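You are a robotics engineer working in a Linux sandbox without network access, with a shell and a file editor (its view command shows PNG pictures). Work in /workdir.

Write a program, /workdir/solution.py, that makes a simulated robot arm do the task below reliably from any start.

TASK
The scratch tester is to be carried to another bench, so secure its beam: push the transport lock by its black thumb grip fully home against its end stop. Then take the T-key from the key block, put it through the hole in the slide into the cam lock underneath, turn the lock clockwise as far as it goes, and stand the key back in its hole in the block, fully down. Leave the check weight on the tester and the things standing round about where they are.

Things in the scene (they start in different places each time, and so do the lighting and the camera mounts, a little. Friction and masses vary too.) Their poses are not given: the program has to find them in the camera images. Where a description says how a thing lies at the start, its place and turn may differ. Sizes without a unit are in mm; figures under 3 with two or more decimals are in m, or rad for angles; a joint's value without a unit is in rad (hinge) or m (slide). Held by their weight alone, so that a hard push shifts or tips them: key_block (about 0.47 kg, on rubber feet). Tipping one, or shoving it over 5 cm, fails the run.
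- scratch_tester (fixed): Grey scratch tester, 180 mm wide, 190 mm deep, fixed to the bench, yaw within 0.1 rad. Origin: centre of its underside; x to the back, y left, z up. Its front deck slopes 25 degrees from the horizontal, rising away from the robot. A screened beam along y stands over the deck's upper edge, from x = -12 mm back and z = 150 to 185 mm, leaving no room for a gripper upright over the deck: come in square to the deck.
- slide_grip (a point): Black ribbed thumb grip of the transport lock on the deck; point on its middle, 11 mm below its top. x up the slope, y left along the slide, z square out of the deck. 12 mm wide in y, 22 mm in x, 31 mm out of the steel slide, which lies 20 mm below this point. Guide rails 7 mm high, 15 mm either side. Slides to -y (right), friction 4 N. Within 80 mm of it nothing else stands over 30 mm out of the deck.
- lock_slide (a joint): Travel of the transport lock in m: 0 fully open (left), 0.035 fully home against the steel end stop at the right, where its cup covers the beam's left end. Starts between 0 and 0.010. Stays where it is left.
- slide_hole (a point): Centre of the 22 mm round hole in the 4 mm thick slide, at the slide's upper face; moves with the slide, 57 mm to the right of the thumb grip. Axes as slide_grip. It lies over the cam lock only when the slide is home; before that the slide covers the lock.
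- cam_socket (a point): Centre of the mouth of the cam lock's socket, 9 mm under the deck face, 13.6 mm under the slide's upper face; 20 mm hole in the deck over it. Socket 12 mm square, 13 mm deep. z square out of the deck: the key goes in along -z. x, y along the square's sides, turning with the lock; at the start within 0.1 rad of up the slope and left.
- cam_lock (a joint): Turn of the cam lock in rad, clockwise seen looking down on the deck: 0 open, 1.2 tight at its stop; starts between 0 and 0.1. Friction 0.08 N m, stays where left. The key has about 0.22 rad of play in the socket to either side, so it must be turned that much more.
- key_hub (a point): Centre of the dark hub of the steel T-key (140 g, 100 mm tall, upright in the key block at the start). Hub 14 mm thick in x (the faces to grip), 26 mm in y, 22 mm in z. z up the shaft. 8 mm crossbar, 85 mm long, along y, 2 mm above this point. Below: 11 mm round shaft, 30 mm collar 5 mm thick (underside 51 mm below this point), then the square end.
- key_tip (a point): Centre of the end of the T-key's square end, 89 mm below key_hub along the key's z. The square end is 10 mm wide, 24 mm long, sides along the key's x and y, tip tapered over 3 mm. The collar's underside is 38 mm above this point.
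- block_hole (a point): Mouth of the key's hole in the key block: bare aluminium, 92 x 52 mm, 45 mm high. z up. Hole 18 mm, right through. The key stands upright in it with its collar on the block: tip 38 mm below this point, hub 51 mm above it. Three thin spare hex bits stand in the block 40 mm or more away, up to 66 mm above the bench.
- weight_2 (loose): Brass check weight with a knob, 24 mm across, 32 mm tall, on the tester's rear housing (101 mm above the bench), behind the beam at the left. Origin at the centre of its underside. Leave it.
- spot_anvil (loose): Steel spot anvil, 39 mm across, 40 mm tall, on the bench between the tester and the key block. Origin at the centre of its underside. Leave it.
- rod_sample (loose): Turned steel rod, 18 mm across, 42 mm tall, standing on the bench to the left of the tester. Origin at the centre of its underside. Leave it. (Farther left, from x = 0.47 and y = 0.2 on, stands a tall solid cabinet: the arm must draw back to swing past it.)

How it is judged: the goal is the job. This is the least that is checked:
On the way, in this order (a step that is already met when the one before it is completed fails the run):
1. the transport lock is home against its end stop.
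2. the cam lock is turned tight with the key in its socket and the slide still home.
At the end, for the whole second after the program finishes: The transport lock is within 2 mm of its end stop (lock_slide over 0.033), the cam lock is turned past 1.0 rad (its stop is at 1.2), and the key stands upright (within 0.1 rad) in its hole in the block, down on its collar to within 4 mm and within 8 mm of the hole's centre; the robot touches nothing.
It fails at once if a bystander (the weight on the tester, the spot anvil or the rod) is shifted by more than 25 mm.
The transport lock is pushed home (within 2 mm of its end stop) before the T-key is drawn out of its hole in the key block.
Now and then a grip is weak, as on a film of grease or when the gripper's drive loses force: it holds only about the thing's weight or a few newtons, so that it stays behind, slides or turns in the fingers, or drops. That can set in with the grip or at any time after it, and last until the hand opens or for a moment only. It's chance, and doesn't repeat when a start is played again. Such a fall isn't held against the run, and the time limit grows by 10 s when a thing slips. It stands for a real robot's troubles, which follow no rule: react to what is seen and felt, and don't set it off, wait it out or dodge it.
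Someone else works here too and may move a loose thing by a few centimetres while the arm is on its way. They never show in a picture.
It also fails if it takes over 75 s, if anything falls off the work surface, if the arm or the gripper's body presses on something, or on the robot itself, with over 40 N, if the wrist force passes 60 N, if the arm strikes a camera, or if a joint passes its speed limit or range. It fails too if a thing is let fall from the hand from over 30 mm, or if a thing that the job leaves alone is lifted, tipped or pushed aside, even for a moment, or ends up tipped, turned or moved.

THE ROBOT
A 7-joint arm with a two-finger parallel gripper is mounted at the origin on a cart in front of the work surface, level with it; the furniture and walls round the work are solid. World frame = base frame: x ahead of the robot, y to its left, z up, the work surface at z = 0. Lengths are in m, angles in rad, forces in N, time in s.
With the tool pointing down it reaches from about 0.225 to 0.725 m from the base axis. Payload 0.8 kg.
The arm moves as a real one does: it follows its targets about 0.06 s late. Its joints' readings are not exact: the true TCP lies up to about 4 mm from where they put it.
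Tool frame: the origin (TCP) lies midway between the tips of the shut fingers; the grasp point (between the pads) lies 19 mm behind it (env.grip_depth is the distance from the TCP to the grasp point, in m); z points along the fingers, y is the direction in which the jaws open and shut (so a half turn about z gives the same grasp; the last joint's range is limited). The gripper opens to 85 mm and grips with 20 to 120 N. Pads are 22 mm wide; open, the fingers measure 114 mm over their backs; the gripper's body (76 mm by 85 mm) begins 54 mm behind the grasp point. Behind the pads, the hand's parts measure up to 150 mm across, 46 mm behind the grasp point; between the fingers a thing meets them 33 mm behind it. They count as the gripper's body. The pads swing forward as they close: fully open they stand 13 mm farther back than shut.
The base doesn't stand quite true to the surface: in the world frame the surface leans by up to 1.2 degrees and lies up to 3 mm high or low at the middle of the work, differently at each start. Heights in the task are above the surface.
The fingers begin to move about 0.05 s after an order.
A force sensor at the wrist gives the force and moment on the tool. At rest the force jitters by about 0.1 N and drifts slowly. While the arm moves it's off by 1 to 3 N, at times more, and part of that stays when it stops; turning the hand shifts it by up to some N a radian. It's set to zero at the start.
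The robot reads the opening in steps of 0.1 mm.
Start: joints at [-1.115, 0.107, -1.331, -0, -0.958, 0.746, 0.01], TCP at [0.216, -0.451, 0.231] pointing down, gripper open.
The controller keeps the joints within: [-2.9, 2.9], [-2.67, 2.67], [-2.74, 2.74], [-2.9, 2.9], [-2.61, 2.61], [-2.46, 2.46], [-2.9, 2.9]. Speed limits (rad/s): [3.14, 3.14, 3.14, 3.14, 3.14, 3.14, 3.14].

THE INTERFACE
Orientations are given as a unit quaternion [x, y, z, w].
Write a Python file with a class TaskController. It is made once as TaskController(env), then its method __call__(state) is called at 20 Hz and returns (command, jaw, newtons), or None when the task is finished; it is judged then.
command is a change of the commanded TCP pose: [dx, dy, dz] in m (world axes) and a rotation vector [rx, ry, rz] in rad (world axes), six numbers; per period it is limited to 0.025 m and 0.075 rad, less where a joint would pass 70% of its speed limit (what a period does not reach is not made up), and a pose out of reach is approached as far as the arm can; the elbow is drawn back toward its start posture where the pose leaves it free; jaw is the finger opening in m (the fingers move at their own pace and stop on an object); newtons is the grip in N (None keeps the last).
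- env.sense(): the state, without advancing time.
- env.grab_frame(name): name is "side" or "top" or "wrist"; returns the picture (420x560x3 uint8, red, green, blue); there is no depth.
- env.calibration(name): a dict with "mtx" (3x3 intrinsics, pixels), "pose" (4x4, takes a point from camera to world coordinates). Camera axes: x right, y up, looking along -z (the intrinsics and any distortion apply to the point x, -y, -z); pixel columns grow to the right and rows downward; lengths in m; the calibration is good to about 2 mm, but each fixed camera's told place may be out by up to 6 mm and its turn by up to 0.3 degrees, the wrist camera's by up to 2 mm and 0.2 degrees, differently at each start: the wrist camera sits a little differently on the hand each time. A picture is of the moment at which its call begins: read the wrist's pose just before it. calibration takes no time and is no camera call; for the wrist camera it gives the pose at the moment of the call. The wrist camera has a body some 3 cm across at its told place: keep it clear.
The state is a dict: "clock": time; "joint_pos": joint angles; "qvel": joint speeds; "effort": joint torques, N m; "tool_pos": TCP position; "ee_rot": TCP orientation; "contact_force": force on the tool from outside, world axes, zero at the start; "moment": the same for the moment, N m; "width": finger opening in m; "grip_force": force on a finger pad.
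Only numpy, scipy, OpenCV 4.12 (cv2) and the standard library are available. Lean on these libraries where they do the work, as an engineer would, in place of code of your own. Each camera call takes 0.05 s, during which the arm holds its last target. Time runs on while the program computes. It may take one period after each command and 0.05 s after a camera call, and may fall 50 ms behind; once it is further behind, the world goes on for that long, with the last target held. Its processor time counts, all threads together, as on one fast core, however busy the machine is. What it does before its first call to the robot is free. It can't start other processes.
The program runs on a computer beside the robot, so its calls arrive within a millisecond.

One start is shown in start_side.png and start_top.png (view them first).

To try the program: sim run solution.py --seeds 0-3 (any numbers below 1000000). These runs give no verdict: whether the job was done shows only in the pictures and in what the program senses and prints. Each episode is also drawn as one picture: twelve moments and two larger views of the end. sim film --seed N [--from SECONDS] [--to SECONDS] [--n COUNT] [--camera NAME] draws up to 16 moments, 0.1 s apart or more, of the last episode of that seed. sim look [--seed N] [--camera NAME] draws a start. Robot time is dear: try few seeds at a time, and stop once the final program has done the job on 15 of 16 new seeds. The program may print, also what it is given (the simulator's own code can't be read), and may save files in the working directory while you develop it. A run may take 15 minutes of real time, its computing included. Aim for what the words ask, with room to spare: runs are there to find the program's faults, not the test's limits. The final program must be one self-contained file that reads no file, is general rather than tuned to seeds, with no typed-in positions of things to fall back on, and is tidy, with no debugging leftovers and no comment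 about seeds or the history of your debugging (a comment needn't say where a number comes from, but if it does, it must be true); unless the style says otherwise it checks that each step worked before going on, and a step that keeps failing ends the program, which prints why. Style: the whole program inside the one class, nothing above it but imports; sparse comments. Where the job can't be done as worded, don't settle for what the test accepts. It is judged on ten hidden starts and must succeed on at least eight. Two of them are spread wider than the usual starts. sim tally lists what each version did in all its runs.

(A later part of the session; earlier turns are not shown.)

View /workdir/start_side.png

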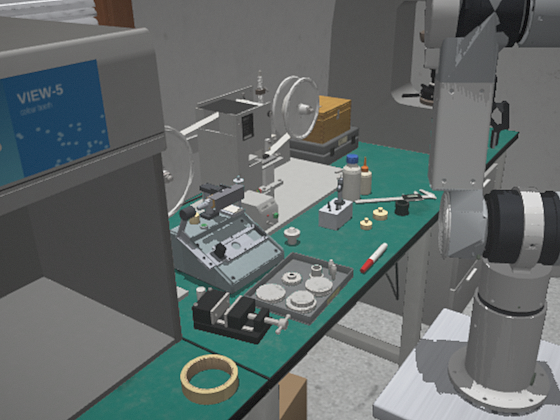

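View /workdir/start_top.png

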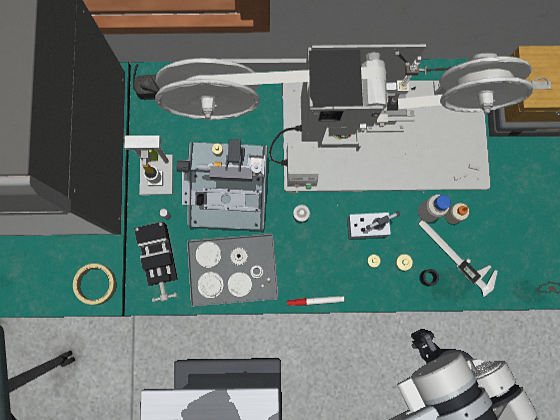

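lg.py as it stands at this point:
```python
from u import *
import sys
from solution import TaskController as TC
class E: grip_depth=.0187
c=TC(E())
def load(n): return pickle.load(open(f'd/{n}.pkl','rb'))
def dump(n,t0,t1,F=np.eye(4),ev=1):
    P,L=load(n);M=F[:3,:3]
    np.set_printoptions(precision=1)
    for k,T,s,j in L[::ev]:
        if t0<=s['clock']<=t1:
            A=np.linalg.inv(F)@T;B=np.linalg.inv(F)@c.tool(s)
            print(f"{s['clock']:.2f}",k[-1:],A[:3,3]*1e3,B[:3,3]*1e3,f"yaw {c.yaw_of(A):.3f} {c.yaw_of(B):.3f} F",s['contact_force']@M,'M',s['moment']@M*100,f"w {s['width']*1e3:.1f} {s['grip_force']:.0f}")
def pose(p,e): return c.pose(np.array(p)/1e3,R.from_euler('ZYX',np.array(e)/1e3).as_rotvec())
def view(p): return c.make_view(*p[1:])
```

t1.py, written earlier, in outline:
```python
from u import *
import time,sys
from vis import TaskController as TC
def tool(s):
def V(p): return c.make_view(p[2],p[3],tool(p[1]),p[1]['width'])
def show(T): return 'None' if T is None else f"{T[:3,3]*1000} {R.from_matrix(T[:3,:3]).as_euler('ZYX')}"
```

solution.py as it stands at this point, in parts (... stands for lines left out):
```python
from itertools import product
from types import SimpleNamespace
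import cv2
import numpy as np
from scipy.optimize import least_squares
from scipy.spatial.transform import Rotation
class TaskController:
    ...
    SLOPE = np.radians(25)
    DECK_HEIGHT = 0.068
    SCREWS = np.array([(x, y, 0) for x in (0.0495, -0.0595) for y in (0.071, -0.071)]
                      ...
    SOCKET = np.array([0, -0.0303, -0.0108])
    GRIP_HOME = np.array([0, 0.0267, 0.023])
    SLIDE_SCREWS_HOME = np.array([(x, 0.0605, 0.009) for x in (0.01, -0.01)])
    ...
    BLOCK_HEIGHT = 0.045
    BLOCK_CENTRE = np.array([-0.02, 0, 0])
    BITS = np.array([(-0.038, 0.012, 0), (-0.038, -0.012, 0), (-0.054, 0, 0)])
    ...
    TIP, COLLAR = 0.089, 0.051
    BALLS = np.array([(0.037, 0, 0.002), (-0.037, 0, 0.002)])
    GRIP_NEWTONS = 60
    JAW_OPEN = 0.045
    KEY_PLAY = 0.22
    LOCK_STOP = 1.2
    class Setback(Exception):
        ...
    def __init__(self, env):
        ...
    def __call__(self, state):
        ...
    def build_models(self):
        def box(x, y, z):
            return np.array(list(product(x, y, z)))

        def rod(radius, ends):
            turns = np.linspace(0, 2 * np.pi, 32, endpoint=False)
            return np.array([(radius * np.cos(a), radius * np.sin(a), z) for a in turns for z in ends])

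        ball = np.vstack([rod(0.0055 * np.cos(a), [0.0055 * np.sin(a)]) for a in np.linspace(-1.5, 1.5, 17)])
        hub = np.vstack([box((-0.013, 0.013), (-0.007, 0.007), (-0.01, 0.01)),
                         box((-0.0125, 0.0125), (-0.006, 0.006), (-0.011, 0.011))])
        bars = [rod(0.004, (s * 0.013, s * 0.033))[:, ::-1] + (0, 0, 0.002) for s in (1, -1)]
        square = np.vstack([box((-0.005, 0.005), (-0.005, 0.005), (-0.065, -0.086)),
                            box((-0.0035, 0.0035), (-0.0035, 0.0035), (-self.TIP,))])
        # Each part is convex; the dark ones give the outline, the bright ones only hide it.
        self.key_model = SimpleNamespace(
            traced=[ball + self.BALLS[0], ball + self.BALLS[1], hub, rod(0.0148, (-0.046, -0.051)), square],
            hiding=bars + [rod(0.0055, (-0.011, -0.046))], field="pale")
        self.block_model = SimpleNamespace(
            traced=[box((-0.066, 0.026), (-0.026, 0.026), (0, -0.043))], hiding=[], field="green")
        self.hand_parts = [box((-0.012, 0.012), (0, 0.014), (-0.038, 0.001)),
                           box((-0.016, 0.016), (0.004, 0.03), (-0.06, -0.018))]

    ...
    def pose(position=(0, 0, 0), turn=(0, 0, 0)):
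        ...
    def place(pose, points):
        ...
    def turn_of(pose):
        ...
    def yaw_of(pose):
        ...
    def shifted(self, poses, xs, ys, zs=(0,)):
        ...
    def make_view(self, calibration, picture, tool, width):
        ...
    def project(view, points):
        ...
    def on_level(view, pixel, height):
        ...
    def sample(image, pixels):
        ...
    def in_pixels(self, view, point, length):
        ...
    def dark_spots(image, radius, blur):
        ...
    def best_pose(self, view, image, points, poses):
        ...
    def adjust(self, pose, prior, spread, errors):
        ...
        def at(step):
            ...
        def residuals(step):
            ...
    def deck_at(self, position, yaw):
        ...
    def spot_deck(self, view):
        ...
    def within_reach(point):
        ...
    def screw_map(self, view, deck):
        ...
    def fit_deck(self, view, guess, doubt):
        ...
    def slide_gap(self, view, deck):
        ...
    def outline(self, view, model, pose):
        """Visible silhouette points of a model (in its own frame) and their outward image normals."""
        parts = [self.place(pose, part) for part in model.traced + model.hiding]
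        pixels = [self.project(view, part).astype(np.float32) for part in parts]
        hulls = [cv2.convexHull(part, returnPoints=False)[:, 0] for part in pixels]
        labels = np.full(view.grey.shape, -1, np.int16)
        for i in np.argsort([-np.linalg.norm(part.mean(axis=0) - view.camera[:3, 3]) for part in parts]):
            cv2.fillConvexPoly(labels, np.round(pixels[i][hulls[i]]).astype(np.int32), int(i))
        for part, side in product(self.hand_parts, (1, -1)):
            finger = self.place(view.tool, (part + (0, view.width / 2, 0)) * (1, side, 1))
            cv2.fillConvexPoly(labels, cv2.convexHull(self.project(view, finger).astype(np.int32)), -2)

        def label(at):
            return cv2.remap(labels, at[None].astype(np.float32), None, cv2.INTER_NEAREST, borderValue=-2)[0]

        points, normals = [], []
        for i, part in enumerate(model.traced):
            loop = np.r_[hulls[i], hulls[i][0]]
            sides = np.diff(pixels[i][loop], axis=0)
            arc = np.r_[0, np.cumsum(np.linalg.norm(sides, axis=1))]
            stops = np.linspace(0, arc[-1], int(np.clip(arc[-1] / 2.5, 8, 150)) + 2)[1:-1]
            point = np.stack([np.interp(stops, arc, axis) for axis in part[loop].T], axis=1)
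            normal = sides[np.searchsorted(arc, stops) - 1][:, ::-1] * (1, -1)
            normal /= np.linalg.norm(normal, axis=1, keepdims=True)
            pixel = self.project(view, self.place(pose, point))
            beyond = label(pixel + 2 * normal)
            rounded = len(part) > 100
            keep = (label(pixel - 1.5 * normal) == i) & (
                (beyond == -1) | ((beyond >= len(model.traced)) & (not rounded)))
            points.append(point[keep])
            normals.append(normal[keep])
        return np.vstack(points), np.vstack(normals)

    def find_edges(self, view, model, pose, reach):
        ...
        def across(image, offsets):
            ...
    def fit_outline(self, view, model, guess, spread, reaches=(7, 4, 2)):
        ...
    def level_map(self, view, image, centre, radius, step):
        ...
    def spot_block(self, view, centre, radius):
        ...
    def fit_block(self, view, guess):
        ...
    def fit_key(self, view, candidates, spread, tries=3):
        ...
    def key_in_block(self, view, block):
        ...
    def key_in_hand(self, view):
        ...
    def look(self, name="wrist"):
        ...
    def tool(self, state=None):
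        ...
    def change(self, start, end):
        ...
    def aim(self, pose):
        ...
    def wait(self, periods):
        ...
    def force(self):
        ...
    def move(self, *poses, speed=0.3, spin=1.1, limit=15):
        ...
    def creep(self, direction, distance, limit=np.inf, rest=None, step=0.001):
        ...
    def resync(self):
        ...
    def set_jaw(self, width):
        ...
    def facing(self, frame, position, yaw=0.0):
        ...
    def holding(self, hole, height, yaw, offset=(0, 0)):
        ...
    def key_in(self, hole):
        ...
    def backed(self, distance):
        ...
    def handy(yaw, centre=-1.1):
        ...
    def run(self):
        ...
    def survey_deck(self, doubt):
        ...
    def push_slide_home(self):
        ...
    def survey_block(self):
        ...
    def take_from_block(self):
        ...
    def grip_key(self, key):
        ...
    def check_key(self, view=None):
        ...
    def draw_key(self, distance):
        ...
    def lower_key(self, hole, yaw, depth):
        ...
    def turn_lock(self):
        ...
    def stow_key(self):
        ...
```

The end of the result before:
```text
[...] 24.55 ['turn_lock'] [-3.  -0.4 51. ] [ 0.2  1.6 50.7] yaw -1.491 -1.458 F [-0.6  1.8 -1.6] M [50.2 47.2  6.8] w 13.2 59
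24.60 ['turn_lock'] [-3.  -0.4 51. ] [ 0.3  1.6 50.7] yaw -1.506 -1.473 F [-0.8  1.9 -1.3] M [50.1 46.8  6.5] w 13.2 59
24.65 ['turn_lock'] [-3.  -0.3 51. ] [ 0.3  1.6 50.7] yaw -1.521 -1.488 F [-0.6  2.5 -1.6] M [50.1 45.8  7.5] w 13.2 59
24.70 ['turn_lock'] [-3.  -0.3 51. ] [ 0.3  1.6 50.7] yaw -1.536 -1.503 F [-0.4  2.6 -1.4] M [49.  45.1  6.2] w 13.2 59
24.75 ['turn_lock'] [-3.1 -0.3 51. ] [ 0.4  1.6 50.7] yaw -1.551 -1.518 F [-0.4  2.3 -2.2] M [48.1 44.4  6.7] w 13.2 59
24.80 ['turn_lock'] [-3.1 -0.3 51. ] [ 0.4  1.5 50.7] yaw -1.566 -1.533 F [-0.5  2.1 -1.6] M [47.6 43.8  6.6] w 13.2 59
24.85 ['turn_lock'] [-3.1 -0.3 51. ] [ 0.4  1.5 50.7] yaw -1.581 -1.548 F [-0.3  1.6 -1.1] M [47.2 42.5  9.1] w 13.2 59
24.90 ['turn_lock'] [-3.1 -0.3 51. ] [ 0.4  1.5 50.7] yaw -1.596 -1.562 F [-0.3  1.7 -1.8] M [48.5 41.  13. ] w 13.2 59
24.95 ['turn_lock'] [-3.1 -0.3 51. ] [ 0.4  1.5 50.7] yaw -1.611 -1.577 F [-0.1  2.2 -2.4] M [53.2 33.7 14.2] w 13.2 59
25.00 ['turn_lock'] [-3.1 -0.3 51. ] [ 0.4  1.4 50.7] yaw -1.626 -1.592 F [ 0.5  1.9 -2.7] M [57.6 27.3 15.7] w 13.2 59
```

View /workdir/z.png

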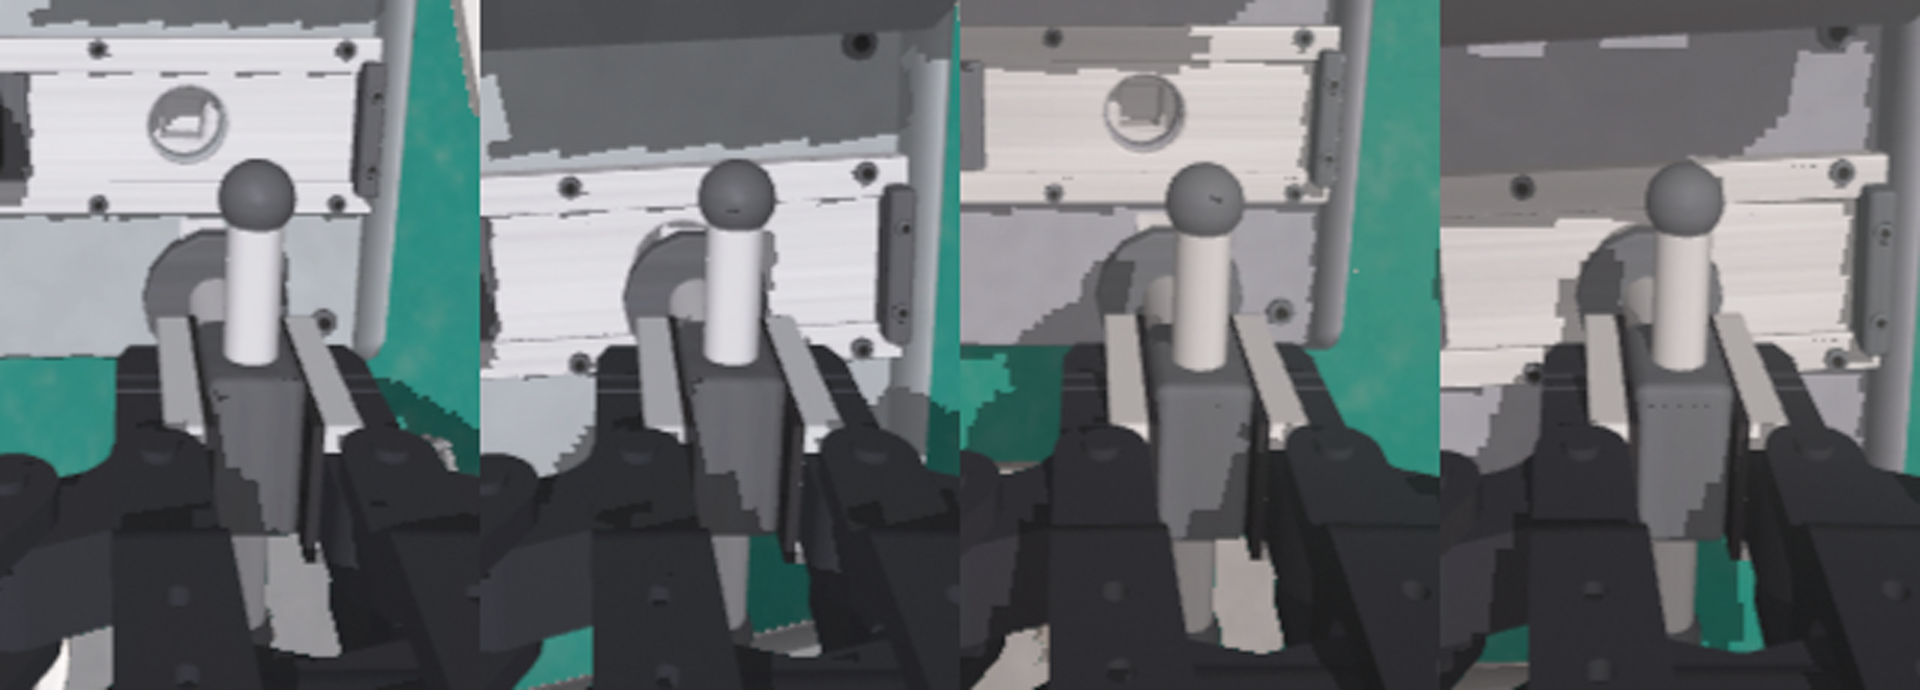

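```bash
cd /workdir; cat > cal.py <<'E'
from lg import *
from t1 import V,show
from scipy.optimize import least_squares
P1,_=pickle.load(open('d/p1.pkl','rb'));P2,_=pickle.load(open('d/p2.pkl','rb'));P,L=load('r2241783')
vs=[V(p) for p in P1[:4]+P2[6:8]]+[view(P[i]) for i in (3,4,5)]
K0=pose([493.8,-371.7,93.1],[-1145,13,0]);B0=pose([494.2,-370.9,44.4],[-1323,0,0])
data=[]
for v in vs:
    for m,T,sp,re in ((c.key_model,K0,(.005,.005,.003,.01,.01,.1),(6,3,2)),(c.block_model,B0,(.005,.005,.003,.01,.01,.1),(6,3,2))):
        T,q=c.fit_outline(v,m,T,sp,re);p,n,g=c.find_edges(v,m,T,2);ok=(abs(g)<1.2)&(p[:,2]>-.06)
        e=c.project(v,c.place(T,p))+g[:,None]*n;data.append((v,m is c.key_model,p[ok],n[ok],e[ok]))
names='ballx ballz ballr hubx huby hubtop colr colz blkx blky blkh'.split()
def deform(p,key,a):
    p=p.copy();a=a/1e3
    if key:
        b=abs(p[:,0])>.025;s=np.sign(p[b,0]);ctr=np.c_[s*.037,0*s,0*s+.002]
        p[b]=ctr+np.c_[s*a[0],0*s,0*s+a[1]]+(p[b]-ctr)*(1+a[2]/.0055)
        h=~b&(p[:,2]>-.02);p[h]*=(1+a[3]/.013,1+a[4]/.007,1+a[5]/.011)
        k=p[:,2]<-.04;p[k]*=(1+a[6]/.0148,1+a[6]/.0148,1);p[k,2]+=a[7]
    else:
        p[:,0]=(p[:,0]+.02)*(1+a[8]/.046)-.02;p[:,1]*=1+a[9]/.026;p[:,2]*=1+a[10]/.043
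    return p
import copy
def res(x):
    r=[]
    K=K0@c.pose(x[:3]/1e3,x[3:6]/1e3);B=B0@c.pose(x[6:9]/1e3,x[9:12]/1e3);C=c.pose(x[12:15]/1e3,x[15:18]/1e3);a=x[18:29]
    for i,(v,key,p,n,e) in enumerate(data):
        w=copy.copy(v);w.camera=v.camera@C@c.pose(x[29+i//2*3:32+i//2*3]/1e3)
        r.append(((c.project(w,c.place(K if key else B,deform(p,key,a)))-e)*n).sum(1)/.25)
    return np.r_[np.concatenate(r),x[12:15]/1.5,x[15:18]/2,a/np.array([2,.01,1,1,1,1,1,3,1,1,3]),x[29:]/.15]
s=least_squares(res,np.zeros(29+3*len(vs)),loss='soft_l1');x=s.x;sd=np.sqrt(np.diag(np.linalg.inv(s.jac.T@s.jac)))
print(show(K0@c.pose(x[:3]/1e3,x[3:6]/1e3)),show(B0@c.pose(x[6:9]/1e3,x[9:12]/1e3)),x[12:18],np.std(s.fun))
for n,a,d in zip(names,x[18:],sd[18:]): print(n,round(a,2),round(d,2))
ims=[]
for v in (vs[5],vs[8],V(P2[10]),view(P[7])): ims.append(v.rgb[190:270,270:350].astype(np.uint8))
save('z.png',np.hstack(ims),6)
E
python3 cal.py
```

View /workdir/z.png

```text
[ 495.707  -372.8694   93.9051] [-1.1457  0.0136  0.0031] [ 495.8422 -372.0037   43.3256] [-1.3257  0.0105 -0.0074] [-1.3949  1.2841  0.3237  1.474  -0.7658 -0.3368] 1.0024263486311566
ballx 0.01 0.06
ballz 0.0 0.01
ballr -0.04 0.02
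hubx -0.4 0.05
huby -0.29 0.02
hubtop -0.01 0.1
colr -0.2 0.03
colz -0.63 0.18
blkx 0.11 0.07
blky 0.15 0.05
blkh 2.69 0.28
```

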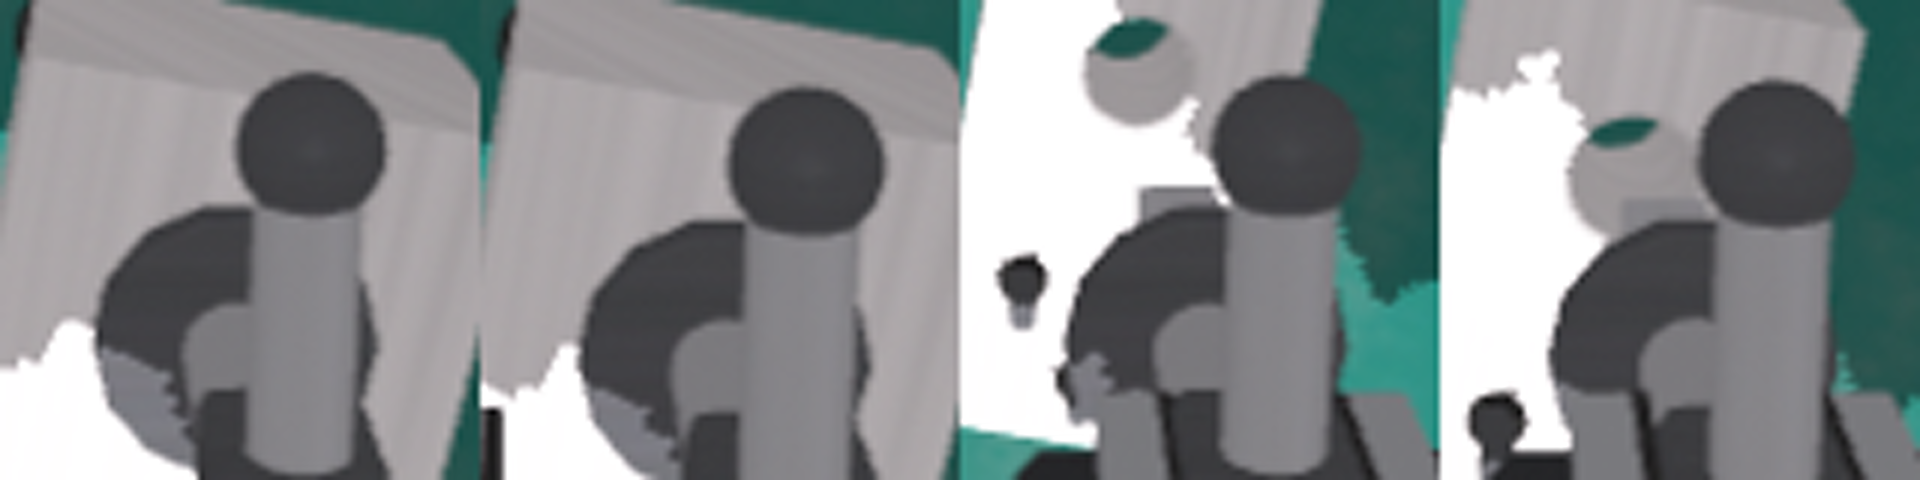

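```bash
cd /workdir; python3 - <<'E'
s=open('solution.py').read()
a=s.index("        def rod(");b=s.index("        self.hand_parts")
s=s[:a]+'''        def rod(radius, ends, sides=28):
            turns = np.linspace(0, 2 * np.pi, sides, endpoint=False)
            return np.array([(radius * np.sin(a), radius * np.cos(a), z) for a in turns for z in ends])

        ball = np.vstack([rod(0.0055 * np.cos(a), [0.0055 * np.sin(a)]) for a in np.linspace(-1.5, 1.5, 17)])
        hub = np.vstack([box(*np.outer((0.013, 0.007, 0.011) - 0.0015 * row, (-1, 1))) for row in 1 - np.eye(3)])
        collar = rod(0.015, (-0.046, -self.COLLAR), 14)
        bars = [rod(0.004, (s * 0.013, s * 0.033))[:, ::-1] + (0, 0, 0.002) for s in (1, -1)]
        # Each part is convex; the dark ones give the outline, the bright ones only hide it.
        self.key_model = SimpleNamespace(traced=[ball + self.BALLS[0], ball + self.BALLS[1], hub, collar],
                                         hiding=bars + [rod(0.0055, (-0.011, -0.046))], field="pale")
        self.block_model = SimpleNamespace(
            traced=[box((-0.066, 0.026), (-0.026, 0.026), (0, -self.BLOCK_HEIGHT))], hiding=[], field="green")
'''+s[b:]
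open('solution.py','w').write(s)
E
cat > t4.py <<'E'
from lg import *
from t1 import V,show
import t1;t1.c=c
from types import SimpleNamespace as N
from scipy.optimize import least_squares
P1,_=pickle.load(open('d/p1.pkl','rb'));P2,_=pickle.load(open('d/p2.pkl','rb'));P,L=load('r2241783');Q,L=load('r2241813')
ims=[]
for v in [V(p) for p in P2[7:15]]+[view(P[i]) for i in range(5,10)]+[view(Q[i]) for i in range(5,10)]:
    K,q=c.fit_outline(v,c.key_model,v.tool@c.good_grasp,(.005,.002,.005,.005,.1,.005));E=np.linalg.inv(v.tool@c.good_grasp)@K
    print(show(E),round(q,2),c.place(E,[0,0,-.089])*1e3);ims.append(t1.draw(v,[(c.key_model,K)],100,3)[90:560,200:440])
save('z.png',np.vstack([np.hstack(ims[i:i+6]) for i in (0,6,12)]),1.3)
t=np.linspace(0,6.283,60);disc=N(traced=[np.c_[.011*np.cos(t),.011*np.sin(t),0*t]],hiding=[],field='shade')
for vs,D in (([V(P2[i]) for i in (3,4,5,11,13)]+[view(P[2]),view(P[8])],pose([607.3,-50.8,68.6],[-112,-442,4.9])),([view(Q[2]),view(Q[8])],pose([601.7,-37.6,63.9],[78.3,-439.4,.7]))):
  for v in vs:
    D=c.fit_deck(v,D,.006);H,q=c.fit_outline(v,disc,D@c.pose((0,-.0303,-.0015)),(.003,.003,1e-5,1e-4,1e-4,1e-4),(3,2))
    e=c.place(np.linalg.inv(D),v.camera[:3,3])-(0,-.03,0);print((np.linalg.inv(D)@H)[:3,3]*1e3,round(q,2),e[:2]/e[2])
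E
python3 t4.py
```

View /workdir/z.png

```text
[-0.7835 -0.1571 -4.7318] [ 0.0004  0.0137 -0.0004] 0.93 [ -2.003   -0.1935 -93.7235]
[-1.0647 -1.3428 -5.2685] [-0.0006  0.019   0.0034] 0.79 [ -2.7542  -1.0435 -94.2519]
[-1.0665 -1.3431 -5.2702] [-0.0004  0.0194  0.0001] 0.77 [ -2.7971  -1.331  -94.2533]
[-0.9924 -1.3501 -5.1704] [-0.0007  0.0188 -0.0003] 0.79 [ -2.6616  -1.3746 -94.1548]
[-0.9954 -1.2368 -5.0405] [-0.0015  0.0193  0.0045] 0.79 [ -2.7095  -0.8359 -94.0231]
[-1.0218 -1.2264 -4.9066] [-0.0018  0.019   0.0038] 0.79 [ -2.7086  -0.8822 -93.89  ]
[-1.0093 -1.2637 -5.0413] [-0.0003  0.0194  0.0046] 0.79 [ -2.7317  -0.855  -94.0237]
[-1.0547 -1.3825 -5.2669] [-0.0011  0.0192  0.002 ] 0.71 [ -2.764   -1.1983 -94.2503]
[-0.2817 -0.5761  0.6566] [ 0.0017  0.0151 -0.0024] 0.88 [ -1.6285  -0.7878 -88.333 ]
[ 0.021  -1.3746  1.3916] [0.0001 0.0193 0.0006] 0.7 [ -1.6938  -1.3188 -87.5919]
[-0.0585 -1.4263  0.0561] [-0.0001  0.0289 -0.0029] 0.71 [ -2.6335  -1.682  -88.9062]
[-0.0371 -1.3201 -0.5452] [0.     0.0303 0.0011] 0.73 [ -2.7304  -1.2212 -89.5044]
[ 0.035  -1.3226 -0.56  ] [-0.0003  0.0332  0.0003] 0.67 [ -2.9222  -1.2907 -89.5108]
[-0.2707 -0.5333  0.0609] [ 0.0021  0.0067 -0.0184] 0.71 [ -0.8598  -2.1748 -88.922 ]
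[0.0914 0.4929 0.5146] [ 0.0013  0.0101 -0.0057] 0.76 [ -0.8057  -0.018  -88.4794]
[0.1143 0.5994 0.5958] [ 0.0026  0.0083 -0.0052] 0.72 [ -0.6215   0.1366 -88.4   ]
[0.1384 0.5732 0.7685] [ 0.0021  0.0082 -0.005 ] 0.75 [ -0.5924   0.1267 -88.2274]
[0.2841 0.653  1.1269] [ 0.0021  0.0066 -0.0061] 0.68 [ -0.3048   0.1111 -87.8695]
[  0.071  -30.2683  -1.4998] 0.85 [0.1878 0.0912]
[  0.4522 -30.2308  -1.4997] 0.87 [0.0389 0.0116]
[  0.2638 -30.2018  -1.5   ] 0.78 [0.1436 0.0718]
[  0.0045 -30.1647  -1.5   ] 0.65 [0.2829 0.0641]
[  0.0232 -30.3014  -1.5   ] 0.72 [0.2439 0.0776]
[  0.1601 -30.4822  -1.5   ] 0.65 [0.1533 0.1941]
[  0.1622 -30.1334  -1.5   ] 0.72 [0.1922 0.0804]
[  0.0871 -30.77    -1.5   ] 0.65 [0.1522 0.1923]
[  0.1712 -30.4901  -1.5   ] 0.68 [0.2081 0.0699]
```

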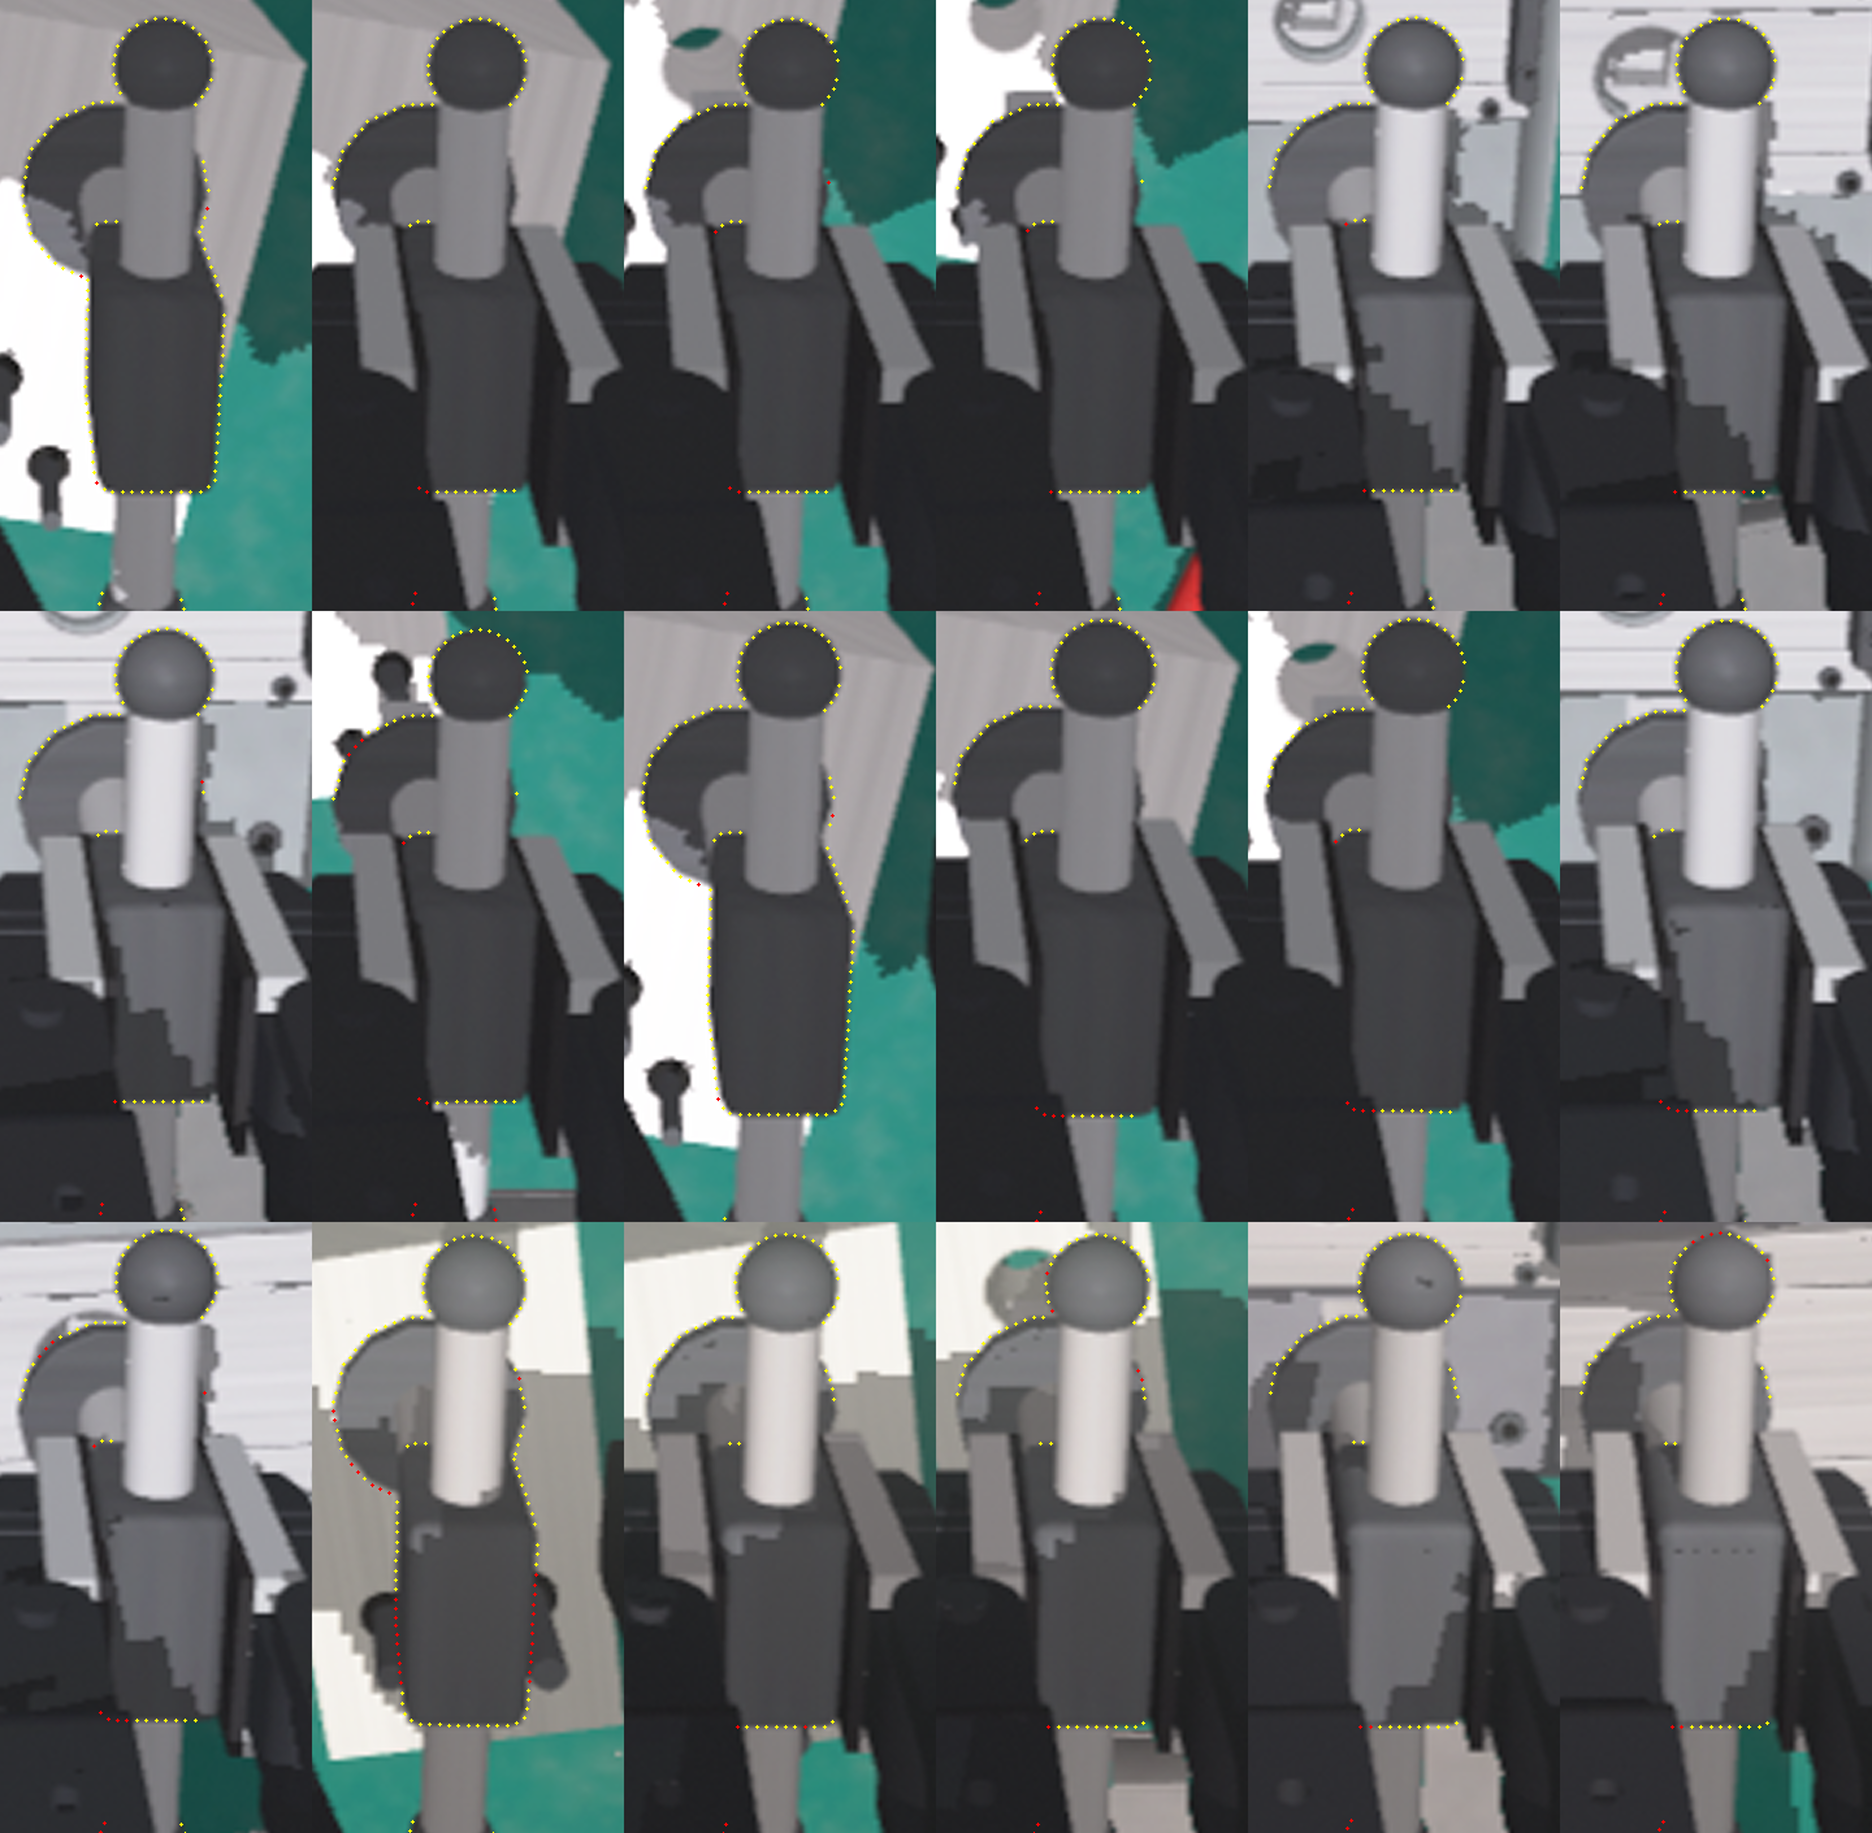

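```bash
cd /workdir; cat > t5.py <<'E'
from lg import *
from t1 import V,show
P,L=load('r2241783');Q,L=load('r2241813')
c.SOCKET=np.array([0,-.0303,-.015]);ims=[]
for X,D in ((P,pose([607.3,-50.8,68.6],[-112,-442,4.9])),(Q,pose([601.7,-37.6,63.9],[78.3,-439.4,.7]))):
  v=view(X[8]);D=c.fit_deck(v,D,.006)
  for i in (8,9):
    v=view(X[i]);D2=c.fit_deck(v,D,.004);K,q=c.fit_outline(v,c.key_model,v.tool@c.good_grasp,(.005,.002,.005,.005,.1,.005))
    print(None if D2 is None else show(np.linalg.inv(D)@D2), show(np.linalg.inv(D@c.pose(c.SOCKET))@K@c.pose((0,0,-.089))))
    im=cv2.resize(v.rgb.astype(np.uint8),None,fx=7,fy=7,interpolation=cv2.INTER_CUBIC)
    t=np.linspace(0,6.28,40);sq=lambda h,z:np.array([(h,h,z),(h,-h,z),(-h,-h,z),(-h,h,z)])
    for pts,col in ((c.place(D,c.SCREWS),(255,0,0)),(c.place(D,np.c_[.011*np.cos(t),.011*np.sin(t)-.0303,0*t-.0015]),(255,0,0)),(c.place(D,sq(.006,0)+c.SOCKET),(0,0,255)),(c.place(K,sq(.005,-.086)),(0,255,0))):
        for p in c.project(v,pts): cv2.circle(im,tuple(((p+.5)*7).astype(int)),3,col,-1)
    ims.append(im[150*7:290*7,255*7:385*7])
save('z.png',np.vstack([np.hstack(ims[:2]),np.hstack(ims[2:])]),.9)
E
python3 t5.py
```

View /workdir/z.png

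```text
[ 0.0051 -0.0074  0.0358] [-0.     -0.     -0.0002] [-22.0713  -0.9636  45.4811] [ 0.0034 -0.0186 -0.0102]
[ 0.0989  0.2648 -0.6498] [ 0.0012  0.0005 -0.0007] [ 2.2804 -1.0335 -0.8616] [-0.0468 -0.0152 -0.0132]
[0.0008 0.0001 0.0042] [ 0. -0.  0.] [-22.4088  -0.9345  46.8577] [ 0.0034 -0.0128 -0.0107]
[ 0.1787  0.2076 -0.7686] [ 0.0001  0.0042 -0.0028] [  0.2936  -0.0977 -12.467 ] [-0.049  -0.0049 -0.0063]
```

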